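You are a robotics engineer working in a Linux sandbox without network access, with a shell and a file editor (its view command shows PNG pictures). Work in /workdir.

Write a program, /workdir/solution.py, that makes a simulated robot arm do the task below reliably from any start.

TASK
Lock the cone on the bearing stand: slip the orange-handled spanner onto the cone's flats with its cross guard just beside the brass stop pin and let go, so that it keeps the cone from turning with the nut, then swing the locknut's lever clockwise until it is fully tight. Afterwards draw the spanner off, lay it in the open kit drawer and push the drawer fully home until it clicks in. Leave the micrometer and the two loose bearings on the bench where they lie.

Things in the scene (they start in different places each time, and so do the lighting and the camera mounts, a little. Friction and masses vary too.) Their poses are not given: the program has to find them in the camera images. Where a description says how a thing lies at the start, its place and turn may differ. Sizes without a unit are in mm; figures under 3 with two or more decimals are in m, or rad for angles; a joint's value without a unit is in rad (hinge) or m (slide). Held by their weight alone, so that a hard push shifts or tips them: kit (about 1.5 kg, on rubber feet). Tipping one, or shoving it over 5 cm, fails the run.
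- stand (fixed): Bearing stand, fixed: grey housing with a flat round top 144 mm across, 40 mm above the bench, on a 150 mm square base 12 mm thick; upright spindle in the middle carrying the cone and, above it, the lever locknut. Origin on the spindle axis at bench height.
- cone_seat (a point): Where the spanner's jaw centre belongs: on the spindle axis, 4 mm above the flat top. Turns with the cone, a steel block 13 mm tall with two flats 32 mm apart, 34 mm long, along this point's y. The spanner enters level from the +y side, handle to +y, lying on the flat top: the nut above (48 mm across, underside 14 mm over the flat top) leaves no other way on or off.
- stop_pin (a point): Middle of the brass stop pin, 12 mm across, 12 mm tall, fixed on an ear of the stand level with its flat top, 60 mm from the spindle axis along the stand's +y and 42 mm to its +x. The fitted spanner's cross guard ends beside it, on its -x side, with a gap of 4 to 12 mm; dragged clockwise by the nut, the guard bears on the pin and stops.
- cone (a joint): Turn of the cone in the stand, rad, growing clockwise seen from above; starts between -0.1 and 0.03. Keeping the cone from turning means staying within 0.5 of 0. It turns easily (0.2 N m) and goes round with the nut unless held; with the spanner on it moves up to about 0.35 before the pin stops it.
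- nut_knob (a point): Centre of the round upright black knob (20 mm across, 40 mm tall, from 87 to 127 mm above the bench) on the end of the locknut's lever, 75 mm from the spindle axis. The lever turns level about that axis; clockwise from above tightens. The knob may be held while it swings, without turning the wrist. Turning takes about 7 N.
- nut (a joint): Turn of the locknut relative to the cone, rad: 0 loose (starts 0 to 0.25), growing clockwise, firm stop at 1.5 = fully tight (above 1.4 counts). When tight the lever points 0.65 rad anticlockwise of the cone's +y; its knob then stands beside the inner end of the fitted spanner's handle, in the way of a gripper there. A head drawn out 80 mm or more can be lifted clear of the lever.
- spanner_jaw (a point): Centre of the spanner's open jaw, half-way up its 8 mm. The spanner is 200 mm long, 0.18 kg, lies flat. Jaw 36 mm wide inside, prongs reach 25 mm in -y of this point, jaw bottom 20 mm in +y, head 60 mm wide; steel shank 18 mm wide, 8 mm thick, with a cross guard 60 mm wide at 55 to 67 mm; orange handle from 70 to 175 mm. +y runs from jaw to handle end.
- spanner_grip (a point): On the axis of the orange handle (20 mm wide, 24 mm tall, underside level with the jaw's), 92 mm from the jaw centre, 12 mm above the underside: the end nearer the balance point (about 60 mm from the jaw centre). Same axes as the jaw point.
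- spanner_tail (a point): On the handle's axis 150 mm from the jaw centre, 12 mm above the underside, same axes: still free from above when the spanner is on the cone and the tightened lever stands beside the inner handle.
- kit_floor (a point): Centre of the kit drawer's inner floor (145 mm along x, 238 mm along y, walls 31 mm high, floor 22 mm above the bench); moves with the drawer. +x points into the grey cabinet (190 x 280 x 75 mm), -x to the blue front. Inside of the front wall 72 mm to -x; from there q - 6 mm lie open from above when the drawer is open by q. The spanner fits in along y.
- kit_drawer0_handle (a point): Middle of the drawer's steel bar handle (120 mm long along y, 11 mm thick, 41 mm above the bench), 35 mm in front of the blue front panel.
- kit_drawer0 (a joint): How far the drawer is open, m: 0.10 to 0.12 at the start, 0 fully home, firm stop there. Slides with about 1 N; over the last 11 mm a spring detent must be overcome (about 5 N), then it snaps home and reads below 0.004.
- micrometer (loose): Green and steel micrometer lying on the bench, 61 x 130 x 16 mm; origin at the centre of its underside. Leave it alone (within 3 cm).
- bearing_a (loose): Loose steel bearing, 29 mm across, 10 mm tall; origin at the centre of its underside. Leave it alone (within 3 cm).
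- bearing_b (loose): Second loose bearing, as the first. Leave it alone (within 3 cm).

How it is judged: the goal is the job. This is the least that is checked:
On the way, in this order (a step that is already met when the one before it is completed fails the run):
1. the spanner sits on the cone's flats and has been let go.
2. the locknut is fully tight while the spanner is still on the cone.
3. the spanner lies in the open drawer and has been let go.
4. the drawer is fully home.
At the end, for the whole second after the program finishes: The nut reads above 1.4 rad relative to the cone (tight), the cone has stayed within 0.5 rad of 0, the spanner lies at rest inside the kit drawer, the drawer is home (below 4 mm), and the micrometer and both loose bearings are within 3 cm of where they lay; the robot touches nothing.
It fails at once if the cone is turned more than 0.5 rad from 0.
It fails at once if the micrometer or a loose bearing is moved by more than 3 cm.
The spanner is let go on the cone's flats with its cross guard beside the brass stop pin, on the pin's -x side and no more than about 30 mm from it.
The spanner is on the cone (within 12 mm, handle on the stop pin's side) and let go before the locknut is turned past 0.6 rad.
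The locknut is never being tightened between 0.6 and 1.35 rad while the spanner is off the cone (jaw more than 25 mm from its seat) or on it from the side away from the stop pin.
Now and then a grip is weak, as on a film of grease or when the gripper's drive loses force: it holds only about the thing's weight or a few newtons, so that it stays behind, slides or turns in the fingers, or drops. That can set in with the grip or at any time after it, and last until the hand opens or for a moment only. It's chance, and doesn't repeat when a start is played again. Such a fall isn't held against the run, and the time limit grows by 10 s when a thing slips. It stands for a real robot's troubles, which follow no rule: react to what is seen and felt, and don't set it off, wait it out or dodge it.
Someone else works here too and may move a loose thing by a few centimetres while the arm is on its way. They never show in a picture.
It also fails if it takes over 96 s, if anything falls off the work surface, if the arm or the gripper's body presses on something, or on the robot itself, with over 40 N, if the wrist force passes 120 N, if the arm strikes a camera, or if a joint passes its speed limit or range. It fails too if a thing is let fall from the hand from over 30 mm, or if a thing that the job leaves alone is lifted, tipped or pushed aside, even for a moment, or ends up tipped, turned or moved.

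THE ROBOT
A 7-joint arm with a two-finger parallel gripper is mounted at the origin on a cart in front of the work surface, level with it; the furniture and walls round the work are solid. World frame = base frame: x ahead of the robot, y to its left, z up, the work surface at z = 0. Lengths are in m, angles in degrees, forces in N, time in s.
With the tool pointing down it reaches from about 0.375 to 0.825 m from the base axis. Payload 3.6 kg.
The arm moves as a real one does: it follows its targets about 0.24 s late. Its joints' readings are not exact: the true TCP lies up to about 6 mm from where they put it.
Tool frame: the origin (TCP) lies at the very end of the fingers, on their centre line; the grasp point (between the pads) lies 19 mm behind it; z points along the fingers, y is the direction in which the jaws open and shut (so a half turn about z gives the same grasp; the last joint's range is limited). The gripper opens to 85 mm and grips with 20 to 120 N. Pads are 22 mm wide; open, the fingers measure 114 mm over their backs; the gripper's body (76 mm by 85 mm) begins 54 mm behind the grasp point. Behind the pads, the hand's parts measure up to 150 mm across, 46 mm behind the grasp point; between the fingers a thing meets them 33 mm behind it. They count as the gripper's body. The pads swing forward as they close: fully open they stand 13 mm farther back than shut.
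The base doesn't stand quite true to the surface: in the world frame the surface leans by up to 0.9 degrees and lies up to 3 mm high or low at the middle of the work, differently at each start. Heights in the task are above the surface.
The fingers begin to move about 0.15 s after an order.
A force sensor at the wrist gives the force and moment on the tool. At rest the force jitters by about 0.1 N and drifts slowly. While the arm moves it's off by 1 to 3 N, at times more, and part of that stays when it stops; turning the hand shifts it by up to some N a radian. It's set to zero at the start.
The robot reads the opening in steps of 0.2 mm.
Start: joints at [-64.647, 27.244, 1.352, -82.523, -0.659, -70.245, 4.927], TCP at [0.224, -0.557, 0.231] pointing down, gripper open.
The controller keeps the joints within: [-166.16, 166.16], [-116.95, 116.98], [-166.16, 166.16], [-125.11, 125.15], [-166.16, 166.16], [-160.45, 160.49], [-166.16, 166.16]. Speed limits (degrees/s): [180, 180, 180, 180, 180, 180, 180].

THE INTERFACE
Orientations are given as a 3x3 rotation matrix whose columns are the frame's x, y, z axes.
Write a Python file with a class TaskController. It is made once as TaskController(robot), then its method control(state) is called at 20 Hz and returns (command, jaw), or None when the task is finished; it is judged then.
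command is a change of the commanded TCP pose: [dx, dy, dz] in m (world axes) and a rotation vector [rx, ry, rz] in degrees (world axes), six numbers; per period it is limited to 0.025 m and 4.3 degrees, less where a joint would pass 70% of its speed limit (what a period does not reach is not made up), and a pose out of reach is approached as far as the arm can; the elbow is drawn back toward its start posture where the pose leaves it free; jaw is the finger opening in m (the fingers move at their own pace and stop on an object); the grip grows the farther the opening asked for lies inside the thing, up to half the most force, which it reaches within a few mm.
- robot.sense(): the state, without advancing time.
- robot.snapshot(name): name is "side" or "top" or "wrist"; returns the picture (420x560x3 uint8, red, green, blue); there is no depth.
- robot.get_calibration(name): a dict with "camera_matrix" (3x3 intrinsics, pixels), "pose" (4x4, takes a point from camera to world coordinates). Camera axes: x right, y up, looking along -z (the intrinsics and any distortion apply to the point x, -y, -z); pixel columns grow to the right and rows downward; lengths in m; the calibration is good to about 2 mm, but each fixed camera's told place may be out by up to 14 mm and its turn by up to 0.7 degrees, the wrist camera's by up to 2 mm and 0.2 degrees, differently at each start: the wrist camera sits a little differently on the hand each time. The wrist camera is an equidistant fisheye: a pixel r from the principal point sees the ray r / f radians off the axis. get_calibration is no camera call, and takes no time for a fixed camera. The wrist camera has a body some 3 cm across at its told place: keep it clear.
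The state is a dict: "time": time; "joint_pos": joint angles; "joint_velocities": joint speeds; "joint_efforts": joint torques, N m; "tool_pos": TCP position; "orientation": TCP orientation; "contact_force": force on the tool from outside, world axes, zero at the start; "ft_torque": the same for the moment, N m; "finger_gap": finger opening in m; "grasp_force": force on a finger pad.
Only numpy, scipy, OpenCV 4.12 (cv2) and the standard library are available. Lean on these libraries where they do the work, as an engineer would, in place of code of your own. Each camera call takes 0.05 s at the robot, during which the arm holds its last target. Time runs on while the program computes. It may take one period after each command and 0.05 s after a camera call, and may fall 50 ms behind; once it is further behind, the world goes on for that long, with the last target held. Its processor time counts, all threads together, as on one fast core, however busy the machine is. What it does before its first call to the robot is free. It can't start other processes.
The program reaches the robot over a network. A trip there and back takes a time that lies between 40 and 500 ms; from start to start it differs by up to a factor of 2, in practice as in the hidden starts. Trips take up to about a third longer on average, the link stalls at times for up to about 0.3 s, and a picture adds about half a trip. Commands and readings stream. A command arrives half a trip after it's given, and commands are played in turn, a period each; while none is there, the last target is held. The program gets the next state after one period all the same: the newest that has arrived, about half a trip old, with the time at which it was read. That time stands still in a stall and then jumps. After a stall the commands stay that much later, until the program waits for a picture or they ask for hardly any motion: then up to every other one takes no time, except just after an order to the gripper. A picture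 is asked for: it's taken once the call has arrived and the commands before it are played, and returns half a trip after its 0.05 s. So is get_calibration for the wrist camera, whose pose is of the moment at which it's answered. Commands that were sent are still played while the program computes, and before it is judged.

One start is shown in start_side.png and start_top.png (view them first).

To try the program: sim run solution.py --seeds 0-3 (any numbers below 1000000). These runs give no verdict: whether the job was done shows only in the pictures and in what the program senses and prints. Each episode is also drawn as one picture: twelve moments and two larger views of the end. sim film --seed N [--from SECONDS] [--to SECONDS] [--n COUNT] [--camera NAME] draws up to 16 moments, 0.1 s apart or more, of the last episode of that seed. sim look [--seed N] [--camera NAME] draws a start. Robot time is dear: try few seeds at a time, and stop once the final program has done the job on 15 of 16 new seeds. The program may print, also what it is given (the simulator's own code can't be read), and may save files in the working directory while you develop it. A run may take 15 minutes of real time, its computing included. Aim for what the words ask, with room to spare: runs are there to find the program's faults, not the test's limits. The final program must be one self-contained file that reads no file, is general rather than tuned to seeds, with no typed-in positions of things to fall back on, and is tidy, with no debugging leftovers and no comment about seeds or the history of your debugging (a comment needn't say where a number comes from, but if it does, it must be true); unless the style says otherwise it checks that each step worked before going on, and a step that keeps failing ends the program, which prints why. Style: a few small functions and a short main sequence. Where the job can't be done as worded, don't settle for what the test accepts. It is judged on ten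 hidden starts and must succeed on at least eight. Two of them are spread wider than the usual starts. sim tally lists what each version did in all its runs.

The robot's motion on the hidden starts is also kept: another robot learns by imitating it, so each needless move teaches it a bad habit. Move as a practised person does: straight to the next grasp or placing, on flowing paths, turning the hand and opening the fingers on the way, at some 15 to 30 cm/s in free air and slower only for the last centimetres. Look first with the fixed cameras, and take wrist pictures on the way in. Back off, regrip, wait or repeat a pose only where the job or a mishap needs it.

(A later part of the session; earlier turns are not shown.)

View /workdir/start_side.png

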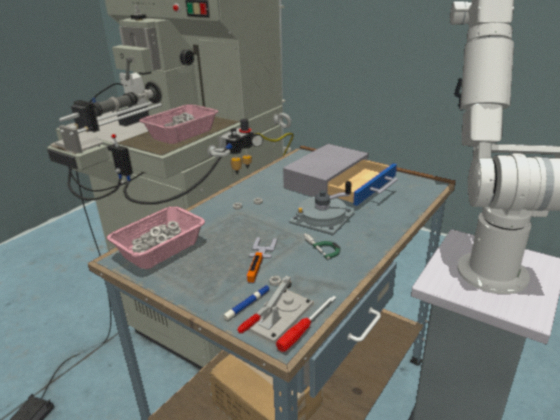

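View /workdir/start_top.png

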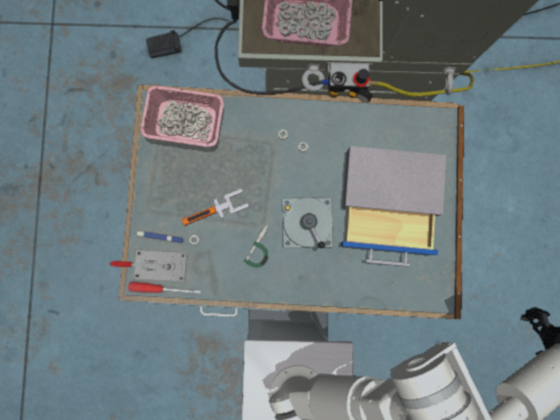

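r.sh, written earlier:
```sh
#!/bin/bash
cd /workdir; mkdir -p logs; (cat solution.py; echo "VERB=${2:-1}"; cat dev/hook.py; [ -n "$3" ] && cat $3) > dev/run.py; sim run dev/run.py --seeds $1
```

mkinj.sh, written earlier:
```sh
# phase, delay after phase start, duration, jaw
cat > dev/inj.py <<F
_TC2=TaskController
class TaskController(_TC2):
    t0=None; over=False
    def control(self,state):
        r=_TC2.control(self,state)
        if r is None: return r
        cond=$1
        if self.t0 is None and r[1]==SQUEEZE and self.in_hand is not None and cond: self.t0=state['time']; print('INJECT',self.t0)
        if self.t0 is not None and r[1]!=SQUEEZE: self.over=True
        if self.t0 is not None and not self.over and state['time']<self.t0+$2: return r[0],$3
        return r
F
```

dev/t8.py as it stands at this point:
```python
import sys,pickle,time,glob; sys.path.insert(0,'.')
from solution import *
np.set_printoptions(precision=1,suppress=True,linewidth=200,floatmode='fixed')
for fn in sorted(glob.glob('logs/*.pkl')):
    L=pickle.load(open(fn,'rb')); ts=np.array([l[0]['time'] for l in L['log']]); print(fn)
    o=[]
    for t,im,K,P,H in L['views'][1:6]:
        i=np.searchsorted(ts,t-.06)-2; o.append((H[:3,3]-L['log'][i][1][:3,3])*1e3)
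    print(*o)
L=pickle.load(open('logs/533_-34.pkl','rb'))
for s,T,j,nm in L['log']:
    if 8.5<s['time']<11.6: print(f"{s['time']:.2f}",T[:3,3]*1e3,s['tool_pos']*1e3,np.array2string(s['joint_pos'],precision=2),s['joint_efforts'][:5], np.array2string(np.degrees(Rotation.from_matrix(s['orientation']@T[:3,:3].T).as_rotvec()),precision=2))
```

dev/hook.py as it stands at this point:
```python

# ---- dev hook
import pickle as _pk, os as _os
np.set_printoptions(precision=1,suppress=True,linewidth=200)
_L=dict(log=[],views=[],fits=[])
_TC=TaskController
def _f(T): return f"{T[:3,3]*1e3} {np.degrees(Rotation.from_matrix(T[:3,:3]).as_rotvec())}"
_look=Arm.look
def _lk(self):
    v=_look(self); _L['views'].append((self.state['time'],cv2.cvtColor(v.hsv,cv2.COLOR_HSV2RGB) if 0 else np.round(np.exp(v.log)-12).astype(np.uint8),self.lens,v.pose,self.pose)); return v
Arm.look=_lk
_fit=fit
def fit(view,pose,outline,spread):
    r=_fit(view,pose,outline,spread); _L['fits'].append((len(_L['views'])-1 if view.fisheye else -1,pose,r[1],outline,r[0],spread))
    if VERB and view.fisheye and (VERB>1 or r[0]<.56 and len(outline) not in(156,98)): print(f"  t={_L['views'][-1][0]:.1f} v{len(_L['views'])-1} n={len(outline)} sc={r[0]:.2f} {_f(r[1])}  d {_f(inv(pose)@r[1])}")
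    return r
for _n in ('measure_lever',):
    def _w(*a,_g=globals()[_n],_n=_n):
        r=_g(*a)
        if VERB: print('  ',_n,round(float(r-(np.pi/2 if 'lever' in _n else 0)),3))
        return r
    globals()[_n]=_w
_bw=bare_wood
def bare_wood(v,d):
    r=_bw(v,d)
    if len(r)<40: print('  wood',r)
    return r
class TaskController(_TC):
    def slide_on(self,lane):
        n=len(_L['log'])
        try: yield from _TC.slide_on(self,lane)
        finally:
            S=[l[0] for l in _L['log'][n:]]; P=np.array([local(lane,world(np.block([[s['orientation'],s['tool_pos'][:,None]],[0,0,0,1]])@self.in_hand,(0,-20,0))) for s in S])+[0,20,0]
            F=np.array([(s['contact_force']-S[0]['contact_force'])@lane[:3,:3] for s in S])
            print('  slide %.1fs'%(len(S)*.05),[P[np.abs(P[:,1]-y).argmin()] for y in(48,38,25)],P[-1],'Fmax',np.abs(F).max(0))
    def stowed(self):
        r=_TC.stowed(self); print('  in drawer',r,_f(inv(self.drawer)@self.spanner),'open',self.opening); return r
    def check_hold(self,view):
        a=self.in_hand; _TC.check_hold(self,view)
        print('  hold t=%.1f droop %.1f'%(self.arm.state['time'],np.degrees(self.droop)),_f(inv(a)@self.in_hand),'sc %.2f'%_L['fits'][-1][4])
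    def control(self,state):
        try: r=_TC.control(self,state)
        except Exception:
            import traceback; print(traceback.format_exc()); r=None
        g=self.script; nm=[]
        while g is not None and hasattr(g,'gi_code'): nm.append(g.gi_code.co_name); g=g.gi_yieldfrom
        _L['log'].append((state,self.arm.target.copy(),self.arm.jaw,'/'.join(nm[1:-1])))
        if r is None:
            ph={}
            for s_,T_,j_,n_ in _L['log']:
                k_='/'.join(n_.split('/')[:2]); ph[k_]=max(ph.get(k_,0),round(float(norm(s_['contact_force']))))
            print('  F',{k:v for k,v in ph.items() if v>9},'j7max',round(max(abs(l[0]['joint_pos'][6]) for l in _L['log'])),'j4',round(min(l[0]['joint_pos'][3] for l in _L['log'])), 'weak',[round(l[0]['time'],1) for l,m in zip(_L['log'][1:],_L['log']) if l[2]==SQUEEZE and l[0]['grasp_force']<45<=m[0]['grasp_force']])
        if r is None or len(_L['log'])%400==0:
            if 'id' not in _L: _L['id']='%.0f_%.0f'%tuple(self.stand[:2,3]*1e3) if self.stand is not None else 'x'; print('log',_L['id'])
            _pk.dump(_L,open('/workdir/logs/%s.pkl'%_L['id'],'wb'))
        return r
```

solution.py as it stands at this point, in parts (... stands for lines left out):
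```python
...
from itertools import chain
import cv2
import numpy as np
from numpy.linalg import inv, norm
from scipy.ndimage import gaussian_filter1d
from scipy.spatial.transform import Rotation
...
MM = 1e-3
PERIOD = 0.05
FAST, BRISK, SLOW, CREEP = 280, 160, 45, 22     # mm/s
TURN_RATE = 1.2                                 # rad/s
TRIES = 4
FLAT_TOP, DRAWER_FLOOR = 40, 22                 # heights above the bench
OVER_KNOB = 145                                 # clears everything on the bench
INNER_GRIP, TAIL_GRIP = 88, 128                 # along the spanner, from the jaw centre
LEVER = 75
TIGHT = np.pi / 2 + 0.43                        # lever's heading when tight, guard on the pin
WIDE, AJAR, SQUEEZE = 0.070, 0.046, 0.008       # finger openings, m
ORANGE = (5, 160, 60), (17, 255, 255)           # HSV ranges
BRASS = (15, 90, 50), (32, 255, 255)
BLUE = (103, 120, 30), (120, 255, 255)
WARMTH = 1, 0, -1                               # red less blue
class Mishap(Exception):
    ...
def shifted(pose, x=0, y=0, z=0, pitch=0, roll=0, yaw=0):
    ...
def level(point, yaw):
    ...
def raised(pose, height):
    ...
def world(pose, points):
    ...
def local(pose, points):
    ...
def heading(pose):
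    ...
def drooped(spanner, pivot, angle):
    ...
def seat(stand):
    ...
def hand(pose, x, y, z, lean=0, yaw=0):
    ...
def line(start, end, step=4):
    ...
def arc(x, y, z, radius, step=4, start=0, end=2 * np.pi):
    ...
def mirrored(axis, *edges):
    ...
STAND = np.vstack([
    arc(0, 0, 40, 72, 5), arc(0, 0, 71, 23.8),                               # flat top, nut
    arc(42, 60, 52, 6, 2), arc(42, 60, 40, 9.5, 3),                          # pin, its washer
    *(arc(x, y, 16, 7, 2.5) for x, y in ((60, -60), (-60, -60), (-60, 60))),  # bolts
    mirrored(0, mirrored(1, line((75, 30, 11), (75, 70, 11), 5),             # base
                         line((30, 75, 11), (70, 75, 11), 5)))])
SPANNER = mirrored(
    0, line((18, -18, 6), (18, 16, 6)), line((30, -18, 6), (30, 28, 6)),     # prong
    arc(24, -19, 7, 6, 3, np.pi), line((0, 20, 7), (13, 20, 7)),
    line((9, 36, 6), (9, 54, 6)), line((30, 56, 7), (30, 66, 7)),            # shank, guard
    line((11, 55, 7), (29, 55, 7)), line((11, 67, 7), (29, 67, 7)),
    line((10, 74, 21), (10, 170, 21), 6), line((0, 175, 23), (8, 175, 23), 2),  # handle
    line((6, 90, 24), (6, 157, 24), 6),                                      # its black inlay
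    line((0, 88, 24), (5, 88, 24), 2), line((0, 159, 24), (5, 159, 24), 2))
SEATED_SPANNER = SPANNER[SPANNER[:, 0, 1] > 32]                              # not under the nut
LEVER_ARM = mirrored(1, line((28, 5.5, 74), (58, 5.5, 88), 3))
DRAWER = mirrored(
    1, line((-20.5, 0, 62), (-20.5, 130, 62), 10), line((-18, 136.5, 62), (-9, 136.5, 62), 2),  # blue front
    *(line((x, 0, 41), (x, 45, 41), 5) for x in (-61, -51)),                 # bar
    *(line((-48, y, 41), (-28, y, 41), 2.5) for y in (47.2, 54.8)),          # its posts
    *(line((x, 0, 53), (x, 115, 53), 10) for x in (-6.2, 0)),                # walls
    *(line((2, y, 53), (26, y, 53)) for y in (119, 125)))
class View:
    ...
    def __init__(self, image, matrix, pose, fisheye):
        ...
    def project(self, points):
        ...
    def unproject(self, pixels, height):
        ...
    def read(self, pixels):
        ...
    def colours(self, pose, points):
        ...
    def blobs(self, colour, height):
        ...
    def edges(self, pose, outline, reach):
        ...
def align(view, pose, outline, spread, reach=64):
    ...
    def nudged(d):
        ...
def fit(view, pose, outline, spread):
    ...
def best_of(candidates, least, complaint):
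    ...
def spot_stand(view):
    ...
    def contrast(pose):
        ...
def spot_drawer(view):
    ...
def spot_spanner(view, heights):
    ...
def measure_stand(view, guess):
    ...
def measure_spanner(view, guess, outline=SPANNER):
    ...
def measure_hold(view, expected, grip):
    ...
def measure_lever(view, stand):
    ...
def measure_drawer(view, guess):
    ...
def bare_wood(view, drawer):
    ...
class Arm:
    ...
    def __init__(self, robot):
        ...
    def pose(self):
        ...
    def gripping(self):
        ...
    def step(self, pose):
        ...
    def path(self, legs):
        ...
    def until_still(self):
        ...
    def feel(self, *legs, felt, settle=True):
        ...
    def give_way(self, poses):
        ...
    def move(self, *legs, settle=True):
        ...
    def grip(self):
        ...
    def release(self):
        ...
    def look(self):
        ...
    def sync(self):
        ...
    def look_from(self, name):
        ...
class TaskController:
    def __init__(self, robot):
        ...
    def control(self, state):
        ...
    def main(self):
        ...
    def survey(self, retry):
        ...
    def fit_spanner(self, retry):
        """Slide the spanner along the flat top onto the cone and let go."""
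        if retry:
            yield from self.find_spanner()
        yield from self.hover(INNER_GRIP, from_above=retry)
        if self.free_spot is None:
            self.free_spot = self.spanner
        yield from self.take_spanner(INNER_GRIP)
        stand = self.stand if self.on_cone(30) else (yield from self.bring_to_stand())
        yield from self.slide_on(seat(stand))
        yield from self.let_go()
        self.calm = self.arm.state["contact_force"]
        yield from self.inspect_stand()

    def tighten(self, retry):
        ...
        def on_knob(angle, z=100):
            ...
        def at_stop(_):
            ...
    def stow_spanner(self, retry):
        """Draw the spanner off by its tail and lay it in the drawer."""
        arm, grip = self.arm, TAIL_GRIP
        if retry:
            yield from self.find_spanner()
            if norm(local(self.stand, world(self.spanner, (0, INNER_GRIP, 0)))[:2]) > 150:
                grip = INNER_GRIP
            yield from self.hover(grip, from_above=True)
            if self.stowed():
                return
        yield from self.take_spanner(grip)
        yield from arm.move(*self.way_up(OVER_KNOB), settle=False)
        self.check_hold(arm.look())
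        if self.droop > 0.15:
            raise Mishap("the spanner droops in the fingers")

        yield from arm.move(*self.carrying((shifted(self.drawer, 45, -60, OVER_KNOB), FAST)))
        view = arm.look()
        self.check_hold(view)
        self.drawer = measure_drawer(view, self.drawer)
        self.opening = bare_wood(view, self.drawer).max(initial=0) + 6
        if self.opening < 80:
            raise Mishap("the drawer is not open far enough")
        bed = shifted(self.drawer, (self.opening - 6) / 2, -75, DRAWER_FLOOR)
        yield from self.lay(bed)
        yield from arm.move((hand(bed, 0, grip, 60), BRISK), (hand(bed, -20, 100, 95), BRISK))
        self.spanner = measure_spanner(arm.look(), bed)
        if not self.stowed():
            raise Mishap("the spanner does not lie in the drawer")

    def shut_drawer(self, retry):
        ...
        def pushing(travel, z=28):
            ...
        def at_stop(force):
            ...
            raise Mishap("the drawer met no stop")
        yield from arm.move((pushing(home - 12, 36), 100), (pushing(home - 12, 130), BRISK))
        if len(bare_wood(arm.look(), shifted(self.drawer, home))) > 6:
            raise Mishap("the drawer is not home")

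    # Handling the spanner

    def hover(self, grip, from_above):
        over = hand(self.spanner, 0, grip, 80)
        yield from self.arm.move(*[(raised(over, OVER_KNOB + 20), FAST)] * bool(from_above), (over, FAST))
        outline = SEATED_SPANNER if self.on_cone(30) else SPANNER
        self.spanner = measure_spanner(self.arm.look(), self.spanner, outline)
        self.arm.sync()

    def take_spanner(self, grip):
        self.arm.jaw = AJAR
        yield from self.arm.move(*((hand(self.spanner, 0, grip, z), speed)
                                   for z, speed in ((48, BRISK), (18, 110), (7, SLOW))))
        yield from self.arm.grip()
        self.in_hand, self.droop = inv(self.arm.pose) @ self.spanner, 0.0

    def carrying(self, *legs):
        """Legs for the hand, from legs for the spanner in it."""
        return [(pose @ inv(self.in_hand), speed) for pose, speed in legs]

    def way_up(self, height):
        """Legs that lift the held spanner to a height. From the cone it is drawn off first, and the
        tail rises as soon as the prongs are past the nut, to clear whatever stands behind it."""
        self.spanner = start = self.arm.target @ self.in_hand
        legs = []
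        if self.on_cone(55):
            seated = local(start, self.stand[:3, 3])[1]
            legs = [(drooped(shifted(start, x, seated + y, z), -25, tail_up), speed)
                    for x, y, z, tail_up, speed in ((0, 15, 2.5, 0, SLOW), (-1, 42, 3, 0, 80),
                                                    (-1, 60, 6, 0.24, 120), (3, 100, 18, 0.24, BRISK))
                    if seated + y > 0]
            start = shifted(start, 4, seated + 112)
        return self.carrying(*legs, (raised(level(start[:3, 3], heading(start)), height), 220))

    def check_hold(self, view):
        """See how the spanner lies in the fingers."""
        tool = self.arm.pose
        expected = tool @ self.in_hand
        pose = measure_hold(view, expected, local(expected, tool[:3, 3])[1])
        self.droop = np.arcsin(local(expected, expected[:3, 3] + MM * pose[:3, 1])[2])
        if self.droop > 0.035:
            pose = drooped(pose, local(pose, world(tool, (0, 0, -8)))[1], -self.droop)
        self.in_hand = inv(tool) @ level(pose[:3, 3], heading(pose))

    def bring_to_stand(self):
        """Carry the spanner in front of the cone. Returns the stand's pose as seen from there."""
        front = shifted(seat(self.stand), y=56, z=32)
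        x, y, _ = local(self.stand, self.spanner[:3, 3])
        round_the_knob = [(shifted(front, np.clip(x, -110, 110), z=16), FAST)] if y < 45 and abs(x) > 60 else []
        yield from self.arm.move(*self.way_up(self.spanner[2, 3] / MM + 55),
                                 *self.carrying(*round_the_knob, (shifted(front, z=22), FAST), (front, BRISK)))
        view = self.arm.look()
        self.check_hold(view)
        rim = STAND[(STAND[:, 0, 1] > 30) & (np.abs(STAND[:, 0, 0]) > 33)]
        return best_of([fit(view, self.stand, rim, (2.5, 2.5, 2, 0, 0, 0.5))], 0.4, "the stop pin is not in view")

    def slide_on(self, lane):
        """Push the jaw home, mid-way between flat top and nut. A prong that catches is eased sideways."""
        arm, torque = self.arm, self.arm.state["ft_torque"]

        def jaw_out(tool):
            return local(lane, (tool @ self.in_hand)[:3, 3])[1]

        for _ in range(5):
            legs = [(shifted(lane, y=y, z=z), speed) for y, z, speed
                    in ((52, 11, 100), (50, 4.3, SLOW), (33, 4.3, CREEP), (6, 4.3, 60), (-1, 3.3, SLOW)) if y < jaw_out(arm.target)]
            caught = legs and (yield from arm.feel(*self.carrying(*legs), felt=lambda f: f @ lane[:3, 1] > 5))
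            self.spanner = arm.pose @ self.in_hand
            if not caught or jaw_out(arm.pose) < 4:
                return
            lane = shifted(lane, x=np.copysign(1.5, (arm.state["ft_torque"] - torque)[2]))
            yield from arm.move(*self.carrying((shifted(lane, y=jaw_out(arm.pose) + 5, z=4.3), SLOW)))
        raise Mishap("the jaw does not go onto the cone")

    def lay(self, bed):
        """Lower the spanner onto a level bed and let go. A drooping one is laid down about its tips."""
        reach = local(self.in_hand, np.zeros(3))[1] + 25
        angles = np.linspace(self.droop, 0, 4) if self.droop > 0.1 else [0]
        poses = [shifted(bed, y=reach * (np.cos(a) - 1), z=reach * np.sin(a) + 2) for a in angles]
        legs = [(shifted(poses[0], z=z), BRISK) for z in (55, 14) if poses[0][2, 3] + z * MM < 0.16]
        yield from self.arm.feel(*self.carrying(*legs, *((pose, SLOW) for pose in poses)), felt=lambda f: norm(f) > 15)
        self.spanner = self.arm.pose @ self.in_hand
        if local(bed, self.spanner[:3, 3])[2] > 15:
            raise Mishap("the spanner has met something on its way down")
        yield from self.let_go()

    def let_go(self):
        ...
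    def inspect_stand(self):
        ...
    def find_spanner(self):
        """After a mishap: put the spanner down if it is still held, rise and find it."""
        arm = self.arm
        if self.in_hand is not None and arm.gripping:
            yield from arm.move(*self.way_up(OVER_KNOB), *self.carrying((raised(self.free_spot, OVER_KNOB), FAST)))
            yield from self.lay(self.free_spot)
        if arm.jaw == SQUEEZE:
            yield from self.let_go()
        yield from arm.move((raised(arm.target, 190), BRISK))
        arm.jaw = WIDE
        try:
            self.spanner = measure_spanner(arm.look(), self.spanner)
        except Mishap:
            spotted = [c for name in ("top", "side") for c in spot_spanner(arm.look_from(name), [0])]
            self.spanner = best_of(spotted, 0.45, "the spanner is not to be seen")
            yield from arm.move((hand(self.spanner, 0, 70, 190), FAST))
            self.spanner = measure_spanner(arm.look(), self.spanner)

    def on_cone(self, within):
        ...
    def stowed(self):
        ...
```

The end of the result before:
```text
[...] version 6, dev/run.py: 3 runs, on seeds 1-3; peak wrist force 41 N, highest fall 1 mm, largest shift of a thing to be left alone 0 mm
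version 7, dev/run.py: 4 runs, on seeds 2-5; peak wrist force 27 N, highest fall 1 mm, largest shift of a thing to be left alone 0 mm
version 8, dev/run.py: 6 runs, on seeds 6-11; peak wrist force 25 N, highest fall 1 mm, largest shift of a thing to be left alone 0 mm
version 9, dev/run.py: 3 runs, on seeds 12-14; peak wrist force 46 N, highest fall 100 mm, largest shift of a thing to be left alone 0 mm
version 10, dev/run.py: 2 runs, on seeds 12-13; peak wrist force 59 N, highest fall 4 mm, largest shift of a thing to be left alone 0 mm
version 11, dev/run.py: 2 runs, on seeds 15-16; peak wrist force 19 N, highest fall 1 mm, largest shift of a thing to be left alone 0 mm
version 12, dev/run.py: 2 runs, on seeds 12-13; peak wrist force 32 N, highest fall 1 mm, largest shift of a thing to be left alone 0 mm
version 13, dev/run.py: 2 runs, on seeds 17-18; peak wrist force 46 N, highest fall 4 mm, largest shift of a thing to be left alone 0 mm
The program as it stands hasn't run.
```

```bash
cd /workdir && sed -n 270,456p solution.py
```

```text


def measure_spanner(view, guess, outline=SPANNER):
    """Pose of the spanner out of the hand: where expected, or elsewhere in view, perhaps tilted."""
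    starts = [level(guess[:3, 3], heading(guess))]
    starts += [pose for _, pose in spot_spanner(view, [guess[2, 3] / MM])[:1]]
    found = [fit(view, pose, outline, (3, 4, 3, 0, 0, 2)) for pose in starts]
    if max(score for score, _ in found) < 0.72:
        starts = [drooped(pose, 120, angle) for _, pose in spot_spanner(view, (0, 25, 50, 75))[:4]
                  for angle in (-0.3, -0.12, 0.12, 0.3)]
        tilted = [fit(view, pose, SPANNER, (3, 4, 8, 4, 4, 2)) for pose in starts]
        found += [(score - 0.04, pose) for score, pose in tilted]
    return best_of(found, 0.58, "the spanner is not in view")


def measure_hold(view, expected, grip):
    """Pose of the spanner in the fingers, where it may have slid or drooped."""
    outline = SPANNER[SPANNER[:, 0, 1] < grip + 30]
    found = [fit(view, expected, outline, (1, 3, 2, 2, 0, 1))]
    if found[0][0] < 0.68:
        starts = [shifted(drooped(expected, grip, angle), y=-slide)
                  for angle in np.arange(0, 1.3, 0.15) for slide in (0, 15, 30)]
        rough = sorted((align(view, pose, outline, (1, 6, 4, 4, 0, 1)) for pose in starts), key=lambda c: -c[0])
        found += [fit(view, pose, outline, (1, 3, 2, 2, 0, 1)) for _, pose in rough[:2]]
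    return best_of(found, 0.5, "the spanner is out of place in the fingers")


def measure_lever(view, stand):
    """Heading of the lever in the stand's frame: a straight arm that ends in a black knob."""
    knob = np.vstack([arc(LEVER, 0, z, r, 3)[:, 0] for z, r in ((95, 7), (107, 9.5), (119, 8))])
    angles = np.arange(TIGHT - 0.4, TIGHT + 2.1, 0.01)
    turns = Rotation.from_rotvec(np.outer(angles, [0, 0, 1])).as_matrix().swapaxes(1, 2)
    shade = gaussian_filter1d(view.colours(stand, knob @ turns).mean((1, 2)), 1.5)
    darkness = np.median(shade) - shade
    arms = (LEVER_ARM @ turns[:, None]).reshape(-1, 2, 3)
    straight = view.edges(stand, arms, 4)[0][:, 4].reshape(len(angles), -1).mean(1)
    near = np.abs(angles - angles[np.argmax(straight * np.clip(darkness, 0, 0.6))]) < 0.1
    if darkness[near].max() < 0.3:
        raise Mishap("the lever's knob is not to be seen")
    return angles[near][darkness[near].argmax()]


def measure_drawer(view, guess):
    """Pose of the open drawer, found from its blue front."""
    fronts = [local(guess, blob[:3, 3])[0] for blob, length, _ in view.blobs(BLUE, 62) if length > 80]
    found = [fit(view, shifted(guess, x + 13, y), DRAWER, (2, 5, 2, 0, 0, 1))
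             for x in fronts if abs(x) < 80 for y in (-12, 0, 12)]
    return best_of(found, 0.45, "the drawer is not in view")


def bare_wood(view, drawer):
    """The places along the drawer's x, mm, at which its wood shows from above."""
    xs = np.arange(-130, 135, 0.5)
    grid = np.stack(np.meshgrid(xs, np.arange(-20, 61, 10), [68], indexing="ij"), -1)[:, :, 0]
    return xs[np.median(view.colours(drawer, grid) @ WARMTH, axis=1) > 0.25]


# ---------------------------------------------------------------- motion

class Arm:
    """Motions are generators that yield one command per period."""

    def __init__(self, robot):
        self.robot, self.state = robot, robot.sense()
        self.target, self.jaw = self.pose, WIDE
        self.unloaded, self.pressing = self.state["contact_force"], False
        wrist = robot.get_calibration("wrist")
        self.lens, self.mount = wrist["camera_matrix"], inv(self.pose) @ wrist["pose"]

    @property
    def pose(self):
        return np.block([[self.state["orientation"], self.state["tool_pos"][:, None]], [0, 0, 0, 1]])

    @property
    def gripping(self):
        return self.jaw == SQUEEZE and 0.015 < self.state["finger_gap"] < 0.028

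    def step(self, pose):
        turn = Rotation.from_matrix(pose[:3, :3] @ self.target[:3, :3].T).as_rotvec(degrees=True)
        command, self.target = np.r_[pose[:3, 3] - self.target[:3, 3], turn], pose
        yield command, self.jaw

    def path(self, legs):
        """Poses through the legs, each (pose, speed), with the corners and the ends smoothed."""
        start = Rotation.from_matrix(self.target[:3, :3])
        knots, times = [np.r_[self.target[:3, 3], 0, 0, 0]], [0.0]
        for pose, speed in legs:
            knots.append(np.r_[pose[:3, 3], (Rotation.from_matrix(pose[:3, :3]) * start.inv()).as_rotvec()])
            change = knots[-1] - knots[-2]
            times.append(times[-1] + max(norm(change[:3]) / MM / speed, norm(change[3:]) / TURN_RATE))
        ticks = np.arange(-4 * PERIOD, times[-1] + 5 * PERIOD, PERIOD)
        track = np.transpose([np.interp(ticks, times, column) for column in np.transpose(knots)])
        track = gaussian_filter1d(track, 2.2, axis=0, mode="nearest", radius=4)
        poses = np.tile(np.eye(4), (len(track), 1, 1))
        poses[:, :3, :3] = (Rotation.from_rotvec(track[:, 3:]) * start).as_matrix()
        poses[:, :3, 3] = track[:, :3]
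        return poses[1:]

    def until_still(self):
        """The present target, for as long as the arm is still catching up with it."""
        for _ in range(40):
            before = self.state
            yield self.target
            elapsed = self.state["time"] - before["time"]
            if norm(self.state["tool_pos"] - before["tool_pos"]) < 0.012 * elapsed:
                return

    def feel(self, *legs, felt, settle=True):
        """Go through the legs. Stops short and returns True once felt(change of force) holds."""
        if not self.pressing:
            self.unloaded = self.state["contact_force"]
        self.pressing, poses = False, self.path(legs)
        for count, pose in enumerate(chain(poses, self.until_still() if settle else ()), 1):
            yield from self.step(pose)
            if self.jaw == SQUEEZE and not self.gripping:
                raise Mishap("it slipped out of the fingers")
            force = self.state["contact_force"] - self.unloaded
            if felt(force) or norm(force) > 45:
                self.pressing = True
                yield from self.give_way(poses[:count])
                break
        return self.pressing

    def give_way(self, poses):
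        """The target runs ahead of the arm: take it back along its path to where the arm is."""
        while len(poses) - 1 > norm(poses[:, :3, 3] - self.state["tool_pos"], axis=1).argmin():
            slow = len(poses) > 3 and norm(poses[-1, :3, 3] - poses[-4, :3, 3]) < 0.005
            poses = poses[:-3 if slow else -1]
            yield from self.step(poses[-1])

    def move(self, *legs, settle=True):
        limit = 35 if self.pressing else 20
        if (yield from self.feel(*legs, felt=lambda force: norm(force) > limit, settle=settle)):
            raise Mishap("something is in the way")

    def grip(self):
        self.jaw = SQUEEZE
        for _ in range(40):
            gap = self.state["finger_gap"]
            yield from self.step(self.target)
            if self.state["finger_gap"] < 0.015:
                break
            if self.gripping and self.state["grasp_force"] > 1 and gap - self.state["finger_gap"] < 1e-4:
                return
        raise Mishap("the fingers did not close on it")

    def release(self):
        self.jaw = AJAR
        for _ in range(40):
            yield from self.step(self.target)
            if self.state["finger_gap"] > 0.03:
                return
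        raise Mishap("the fingers do not open")

    def look(self):
        """A wrist picture. If the arm is still moving, it is true only of what the hand holds."""
        image = self.robot.snapshot("wrist")
        self.state = self.robot.sense()
        return View(image, self.lens, self.pose @ self.mount, True)

    def sync(self):
        """At rest in free air: bring the target in line with the readings."""
        self.target = self.pose

    def look_from(self, name):
        camera = self.robot.get_calibration(name)
        return View(self.robot.snapshot(name), camera["camera_matrix"], camera["pose"], False)


# ---------------------------------------------------------------- the job

class TaskController:
    def __init__(self, robot):
        self.arm = Arm(robot)
        self.stand = self.spanner = self.drawer = None      # poses
        self.free_spot = None                               # where the spanner first lay
        self.lever = self.opening = None                    # rad, mm
        self.in_hand, self.droop = None, 0.0                # the held spanner, as if level, in the tool frame
        self.calm = None                                    # force reading at the stand, touching nothing
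        self.script = self.main()

    def control(self, state):
        self.arm.state = state
        return next(self.script, None)

    def main(self):
        for step in (self.survey, self.fit_spanner, self.tighten, self.stow_spanner, self.shut_drawer):
```

```bash
cd /workdir && cat > dev/j7.py <<'E'
import pickle,glob,numpy as np,os
for f in sorted(glob.glob('logs/*.pkl'),key=os.path.getmtime):
    L=pickle.load(open(f,'rb'))['log']
    ph={};err=[]
    for s,T,j,n in L:
        k='/'.join(n.split('/')[:2]); k=k.replace('fit_spanner','F').replace('stow_spanner','S')
        ph.setdefault(k,[]).append(s['joint_pos'][6])
        az=np.degrees(np.arctan2(s['tool_pos'][1],s['tool_pos'][0])); yaw=np.degrees(np.arctan2(s['orientation'][1,0],s['orientation'][0,0]))
        err.append((az-yaw-s['joint_pos'][6]+180)%360-180)
    print(f,len(L),'err %.0f %.0f'%(min(err),max(err)),{k:(round(min(v)),round(max(v))) for k,v in ph.items() if k in('survey/move','F/take_spanner','F/slide_on','tighten/grip','tighten/feel','S/take_spanner','S/lay','shut_drawer/feel')}.values())
E
python3 dev/j7.py
```

View /workdir/start_top.png

```text
logs/522_7.pkl 704 err -8 5 dict_values([(5, 109), (134, 135), (110, 117), (12, 13), (11, 116), (118, 119), (75, 77)])
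logs/664_25.pkl 755 err -10 2 dict_values([(5, 104), (119, 120), (107, 112), (18, 19), (18, 115), (115, 116), (65, 66)])
logs/616_15.pkl 707 err -9 3 dict_values([(5, 94), (121, 122), (93, 100), (1, 1), (0, 98), (101, 103), (61, 64)])
logs/606_-27.pkl 716 err -10 4 dict_values([(5, 108), (124, 125), (109, 114), (2, 3), (2, 114), (116, 118), (65, 67)])
logs/622_3.pkl 804 err -10 3 dict_values([(5, 115), (121, 123), (116, 120), (21, 22), (21, 123), (123, 124), (72, 75)])
logs/628_160.pkl 881 err -11 3 dict_values([(5, 106), (140, 141), (107, 113), (8, 9), (8, 112), (114, 116), (87, 89)])
logs/668_34.pkl 1088 err -10 2 dict_values([(5, 110), (121, 124), (111, 116), (16, 17), (15, 117), (119, 129), (80, 81), (67, 76)])
logs/590_-37.pkl 976 err -10 4 dict_values([(5, 86), (136, 137), (87, 94), (-15, -14), (-15, 91), (53, 95), (63, 64), (52, 62)])
logs/663_36.pkl 953 err -12 2 dict_values([(5, 113), (96, 99), (113, 117), (10, 11), (10, 120), (91, 122), (69, 70), (62, 71)])
logs/668_33.pkl 962 err -12 2 dict_values([(5, 110), (121, 124), (111, 115), (15, 16), (15, 117), (119, 120), (74, 76), (66, 75)])
logs/540_35.pkl 737 err -12 5 dict_values([(5, 108), (92, 94), (108, 113), (1, 1), (0, 115), (117, 118), (74, 76), (58, 69)])
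logs/586_15.pkl 727 err -11 4 dict_values([(5, 116), (119, 119), (115, 120), (11, 11), (10, 119), (123, 124), (62, 65), (45, 58)])
logs/669_36.pkl 1135 err -10 2 dict_values([(5, 110), (120, 124), (111, 116), (15, 16), (15, 117), (119, 120), (76, 79), (66, 75)])
logs/665_35.pkl 1170 err -11 3 dict_values([(5, 113), (95, 99), (113, 118), (10, 11), (10, 116), (121, 122), (73, 76), (63, 72)])
logs/502_71.pkl 400 err -9 6 dict_values([(5, 115), (137, 137), (114, 120), (6, 7), (5, 115)])
logs/624_78.pkl 988 err -10 2 dict_values([(5, 120), (141, 142), (121, 125), (27, 28), (27, 127), (128, 142), (63, 66), (50, 63)])
```

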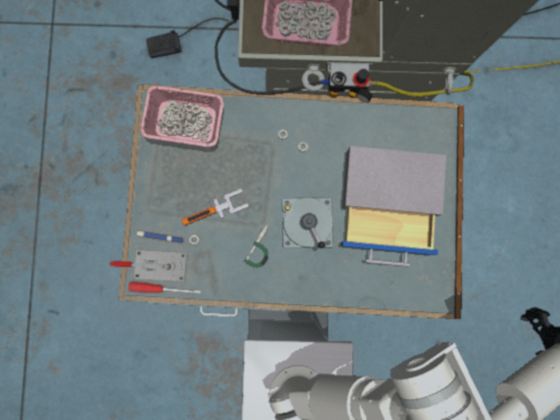

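```bash
cd /workdir && cp solution.py dev/sol_v13.py && python3 - <<'E'
s=open('solution.py').read()
def rep(a,b):
    global s
    assert s.count(a)==1,a
    s=s.replace(a,b)

rep('''        start = Rotation.from_matrix(self.target[:3, :3])
        knots, times = [np.r_[self.target[:3, 3], 0, 0, 0]], [0.0]
        for pose, speed in legs:
            knots.append(np.r_[pose[:3, 3], (Rotation.from_matrix(pose[:3, :3]) * start.inv()).as_rotvec()])
            change = knots[-1] - knots[-2]
''','''        wrist = np.radians(self.state["joint_pos"][6])
        knots, times = [knot(self.target, wrist)], [0.0]
        for pose, speed in legs:
            knots.append(knot(pose, np.clip(wrist, -0.1, 0.1)))
            change = knots[-1] - knots[-2]
''')
rep('''        poses[:, :3, :3] = (Rotation.from_rotvec(track[:, 3:]) * start).as_matrix()
''','''        poses[:, :3, :3] = Rotation.from_euler("ZYX", track[:, 3:]).as_matrix() * [1, -1, -1]
''')
rep('''class Arm:
''','''def knot(tool, wrist):
    """Position, yaw, pitch and roll of a tool pose. The yaw is counted so that the last joint stays
    within half a turn of the angle wrist: the hand never turns through the joint's end stop."""
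    yaw, pitch, roll = Rotation.from_matrix(tool[:3, :3] * [1, -1, -1]).as_euler("ZYX")
    middle = np.arctan2(tool[1, 3], tool[0, 3]) - wrist
    return np.r_[tool[:3, 3], middle + (yaw - middle + np.pi) % (2 * np.pi) - np.pi, pitch, roll]


class Arm:
''')
rep("np.arange(0, 1.3, 0.15)","np.arange(0, 1.6, 0.15)")

# hover / find_spanner
rep("yield from self.hover(INNER_GRIP, from_above=retry)","yield from self.hover(INNER_GRIP)")
rep("yield from self.hover(grip, from_above=True)","yield from self.hover(grip)")
rep('''    def hover(self, grip, from_above):
        over = hand(self.spanner, 0, grip, 80)
        yield from self.arm.move(*[(raised(over, OVER_KNOB + 20), FAST)] * bool(from_above), (over, FAST))
''','''    def hover(self, grip):
        yield from self.arm.move((hand(self.spanner, 0, grip, 80), FAST))
''')
rep('''        """After a mishap: put the spanner down if it is still held, rise and find it."""
        arm = self.arm
        if self.in_hand is not None and arm.gripping:
            yield from arm.move(*self.way_up(OVER_KNOB), *self.carrying((raised(self.free_spot, OVER_KNOB), FAST)))
            yield from self.lay(self.free_spot)
        if arm.jaw''','''        """After a mishap: put the spanner down if it is still held, or else rise, find it and go over it."""
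        arm = self.arm
        if self.in_hand is not None and arm.gripping:
            if norm(local(self.free_spot, (arm.target @ self.in_hand)[:3, 3])[:2]) > 35:
                over = raised(self.free_spot, OVER_KNOB)
                yield from arm.move(*self.way_up(OVER_KNOB), *self.carrying((over, FAST)), settle=False)
            yield from self.lay(self.free_spot)
            return
        if arm.jaw''')
rep('''            self.spanner = measure_spanner(arm.look(), self.spanner)

    def on_cone''','''            self.spanner = measure_spanner(arm.look(), self.spanner)
        yield from arm.move((raised(hand(self.spanner, 0, 100, 80), OVER_KNOB + 20), FAST), settle=False)

    def on_cone''')

# lift
rep('''        yield from arm.move(*self.way_up(OVER_KNOB), settle=False)
        self.check_hold(arm.look())
        if self.droop > 0.15:
            raise Mishap("the spanner droops in the fingers")

''','''        yield from self.lift(OVER_KNOB)

''')
rep('''    def check_hold(self, view):
        """See how the spanner lies in the fingers."""
''','''    def lift(self, height):
        yield from self.arm.move(*self.way_up(height), settle=False)
        self.check_hold(self.arm.look(), most_droop=0.15)

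    def check_hold(self, view, most_droop):
        """See how the spanner lies in the fingers."""
''')
rep('''        self.droop = np.arcsin(local(expected, expected[:3, 3] + MM * pose[:3, 1])[2])
''','''        _, along, up = pose[:3, 1] @ expected[:3, :3]
        self.droop = np.arctan2(up, along)
''')
rep('''        self.in_hand = inv(tool) @ level(pose[:3, 3], heading(pose))
''','''        self.in_hand = inv(tool) @ level(pose[:3, 3], heading(pose))
        if self.droop > most_droop:
            raise Mishap("the spanner droops in the fingers")
''')
rep('''        self.check_hold(view)
        self.drawer''','''        self.check_hold(view, most_droop=0.7)
        self.drawer''')
rep('''        yield from self.arm.move(*self.way_up(self.spanner[2, 3] / MM + 55),
                                 *self.carrying(*round_the_knob, (shifted(front, z=22), FAST), (front, BRISK)))
        view = self.arm.look()
        self.check_hold(view)
''','''        yield from self.lift(self.spanner[2, 3] / MM + 65)
        yield from self.arm.move(*self.carrying(*round_the_knob, (shifted(front, z=14), FAST), (front, BRISK)))
        view = self.arm.look()
        self.check_hold(view, most_droop=0.3)
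''')
open('solution.py','w').write(s)
h=open('dev/hook.py').read()
h=h.replace('''    def check_hold(self,view):
        a=self.in_hand; _TC.check_hold(self,view)
        print(''','''    def check_hold(self,view,most_droop):
        a=self.in_hand
        try: _TC.check_hold(self,view,most_droop)
        finally: print(''')
open('dev/hook.py','w').write(h)
E
cat > dev/h.py <<'E'
import sys,pickle,time; sys.path.insert(0,'.')
from solution import *
L=pickle.load(open('logs/%s.pkl'%sys.argv[1],'rb'))
for k,(t,im,K,P,tool) in enumerate(L['views']):
    F=[f for f in L['fits'] if f[0]==k]
    print(k,round(t,1),[(len(f[3]),round(f[4],2)) for f in F][:5])
    if F and tuple(F[0][5])==(1,3,2,2,0,1):
        e=F[0][1]; v=View(im,K,P,True); t0=time.process_time()
        try:
            p=measure_hold(v,e,local(e,tool[:3,3])[1]); _,a,u=p[:3,1]@e[:3,:3]; print('   droop',np.degrees(np.arctan2(u,a)),time.process_time()-t0)
        except Mishap as m: print('  ',m)
E
python3 dev/h.py 624_78
```

```text
0 4.6 [(284, np.float32(0.56))]
1 6.3 [(156, np.float32(0.22)), (156, np.float32(0.79))]
2 10.2 [(114, np.float32(0.78)), (102, np.float32(0.63))]
   droop -0.026999366044589995 0.07737032600000004
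3 15.2 [(284, np.float32(0.62)), (98, np.float32(0.84)), (98, np.float32(0.85))]
4 22.6 [(98, np.float32(0.86)), (98, np.float32(0.86))]
5 26.7 [(140, np.float32(0.9))]
   droop 1.3470637073183183 0.06793192399999981
6 29.6 [(140, np.float32(0.3)), (140, np.float32(0.31)), (140, np.float32(0.3))]
   the spanner is out of place in the fingers
7 36.5 [(156, np.float32(0.57)), (156, np.float32(0.83))]
8 38.1 [(156, np.float32(0.8)), (156, np.float32(0.8))]
9 41.3 [(114, np.float32(0.77))]
   droop 1.0588768494377248 0.0741562560000002
10 44.1 [(114, np.float32(0.86)), (174, np.float32(0.7)), (174, np.float32(0.7)), (174, np.float32(0.61))]
   droop -0.006822341761550842 0.06730903399999999
11 47.8 [(156, np.float32(0.88)), (156, np.float32(0.88))]
12 53.3 []
```

```bash
cd /workdir && python3 - <<'E'
s=open('solution.py').read()
def rep(a,b):
    global s
    assert s.count(a)==1,a
    s=s.replace(a,b)
rep("np.arange(0, 1.6, 0.15)","np.arange(0, 1.3, 0.15)")
rep('''        expected = tool @ self.in_hand
        pose =''','''        expected = tool @ self.in_hand
        self.droop = 1.4        # unless it is found, take it to hang
        pose =''')
rep('''    def carrying(self, *legs):
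''','''    @property
    def held(self):
        """Where the spanner in the hand is being sent."""
        return self.arm.target @ self.in_hand

    @property
    def overhang(self):
        """From the fingers to the tips of the prongs, mm."""
        return local(self.in_hand, np.zeros(3))[1] + 25

    def carrying(self, *legs):
''')
rep("self.spanner = start = self.arm.target @ self.in_hand","self.spanner = start = self.held")
rep('''        reach = local(self.in_hand, np.zeros(3))[1] + 25
        angles = np.linspace(self.droop, 0, 4) if self.droop > 0.1 else [0]
        poses = [shifted(bed, y=reach * (np.cos(a) - 1), z=reach * np.sin(a) + 2) for a in angles]
        legs = [(shifted(poses[0], z=z), BRISK) for z in (55, 14) if poses[0][2, 3] + z * MM < 0.16]
        yield from self.arm.feel(*self.carrying(*legs, *((pose, SLOW) for pose in poses)), felt=lambda f: norm(f) > 15)
''','''        poses = [shifted(bed, y=self.overhang * (np.cos(a) - 1), z=self.overhang * np.sin(a) + 2)
                 for a in (np.linspace(self.droop, 0, 5) if self.droop > 0.1 else [0])]
        legs = [(shifted(poses[0], z=z), BRISK) for z in (55, 14) if poses[0][2, 3] + z * MM < self.held[2, 3]]
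        legs += [(pose, 90) for pose in poses[:-1]] + [(poses[-1], SLOW)]
        yield from self.arm.feel(*self.carrying(*legs), felt=lambda force: norm(force) > 15)
''')
rep('''            if norm(local(self.free_spot, (arm.target @ self.in_hand)[:3, 3])[:2]) > 35:
                over = raised(self.free_spot, OVER_KNOB)
                yield from arm.move(*self.way_up(OVER_KNOB), *self.carrying((over, FAST)), settle=False)
''','''            if norm(local(self.free_spot, self.held[:3, 3])[:2]) > 35:
                height = OVER_KNOB + self.overhang * np.sin(self.droop)
                over = self.carrying((raised(self.free_spot, height), FAST))
                yield from arm.move(*self.way_up(height), *over, settle=False)
''')
rep('''            legs = [(shifted(lane, y=y, z=z), speed) for y, z, speed
                    in ((52, 11, 100), (50, 4.3, SLOW), (33, 4.3, CREEP), (6, 4.3, 60), (-1, 3.3, SLOW)) if y < jaw_out(arm.target)]
''','''            legs = [(shifted(lane, y=y, z=z), speed) for y, z, speed in way_in if y < jaw_out(arm.target)]
''')
rep('''        arm, torque = self.arm, self.arm.state["ft_torque"]
''','''        arm, torque = self.arm, self.arm.state["ft_torque"]
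        way_in = (52, 11, 100), (50, 4.3, SLOW), (33, 4.3, CREEP), (6, 4.3, 60), (-1, 3.3, SLOW)
''')
open('solution.py','w').write(s)
E
bash dev/mkinj.sh "self.lever is None" 30 0.0199; dev/r.sh 19 1 dev/inj.py | grep -v drawn
bash dev/mkinj.sh "self.lever is not None and local(self.stand,state['tool_pos'])[1]<-60" 30 0.0199; dev/r.sh 20 1 dev/inj.py | grep -v drawn
```

```text
seed 19: ran (39.4 s, 0.42 s of it while the program computed)
  peaks (forces smoothed over 0.04 s; joint_speed as a share of its limit): {'wrist_N': 21.05, 'joint_speed': 0.37}
  printed:
    INJECT 7.8167
      hold t=8.7 droop 1.1 [-0.2  0.2 -0.7] [-0.   0.  -0.1] sc 0.82
      hold t=10.2 droop -0.3 [ 0.4 -0.4  1.6] [-0.1 -0.   0.3] sc 0.81
      slide 2.5s [array([-0.2, 47.9,  6. ]), array([-1. , 37.6,  1.7]), array([-0.2, 24.6,  3.7])] [ 0.4 -1.8  3.1] Fmax [1.3 1.6 0.9]
       measure_lever 2.05
    log 567_54
       measure_lever 0.4
      hold t=26.8 droop -0.3 [-0.6 -1.3  1.4] [-2.3  0.1 -0.1] sc 0.86
      hold t=29.2 droop 1.3 [-0.  -0.5  1.6] [ 0.  0. -0.] sc 0.90
      in drawer True [ 54.2 -74.2  19.6] [0.  0.  0.1] open 112.5
      wood [-5.]
    Done: nut tight, spanner in the drawer, drawer home.
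      F {'tighten/feel': 16, 'tighten/release': 21, 'stow_spanner/lift': 10, 'shut_drawer/feel': 16, 'shut_drawer/move': 20} j7max 137 j4 -116 weak [8.1]
1 run
seed 20: ran (1.94 s)
  peaks (forces smoothed over 0.04 s; joint_speed as a share of its limit): {'wrist_N': 0.01, 'joint_speed': 0.0}
  printed:
    survey: the stand is not to be seen
    survey: the stand is not to be seen
    survey: the stand is not to be seen
    survey: the stand is not to be seen
    Giving up: survey failed 4 times.
      F {} j7max 5 j4 -83 weak []
    log x
1 run
```

```bash
cd /workdir && cat dev/grab.py; cat dev/t.py; ls data; sim look --seed 20 --camera top
```

```text
import numpy as np, cv2, pickle, time, os
class TaskController:
    def __init__(s, robot):
        s.r=robot
    def control(s, st):
        r=s.r; d={'st':st}
        for n in ('top','side','wrist'):
            d[n]=r.snapshot(n); d[n+'_cal']=r.get_calibration(n)
        k=len(os.listdir('/workdir/data'))
        pickle.dump(d,open('/workdir/data/g%02d.pkl'%k,'wb'))
        return None
import sys,pickle,glob,time; sys.path.insert(0,'.')
import solution as S
from solution import *
np.set_printoptions(precision=3,suppress=True)
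f=lambda T:(T[:2,3],round(np.degrees(heading(T))))
bo=S.best_of
def b2(c,l,m): print(' ',m[4:12],[round(float(x[0]),2) for x in c],end=''); return bo(c,l,m)
S.best_of=b2
for fn in sorted(glob.glob('data/g*.pkl')):
    d=pickle.load(open(fn,'rb')); v=View(d['top'],d['top_cal']['camera_matrix'],d['top_cal']['pose'],False)
    t=time.process_time(); s=spot_stand(v);t1=time.process_time(); p=b2(spot_spanner(v),.3,'    spanner'); k=spot_drawer(v)
    print('\n',fn[-7:-4],*f(s),*f(p),*f(k),round(t1-t,2),round(time.process_time()-t1,2))
g00.pkl
g01.pkl
g02.pkl
g03.pkl
g04.pkl
g05.pkl
g06.pkl
g07.pkl
g08.pkl
g09.pkl
g10.pkl
g11.pkl
g12.pkl
g13.pkl
g14.pkl
g15.pkl
picture: /workdir/pics/look_1.png
```

View /workdir/pics/look_1.png

```bash
cd /workdir && sim run dev/grab.py --seeds 20 | tail -3; ls data | tail -1
```

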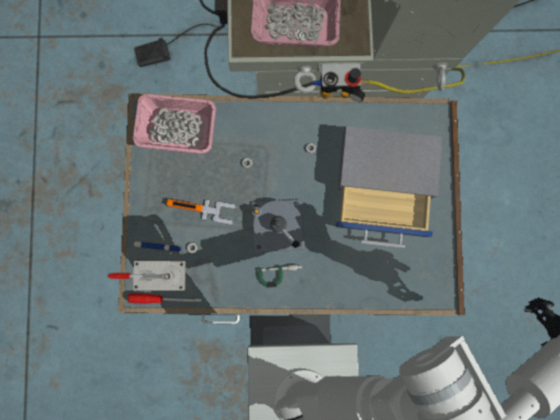

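```text
seed 20: ran (1.8 s)
  peaks (forces smoothed over 0.04 s; joint_speed as a share of its limit): {'wrist_N': 0.01, 'joint_speed': 0.0}
1 run
g16.pkl
```

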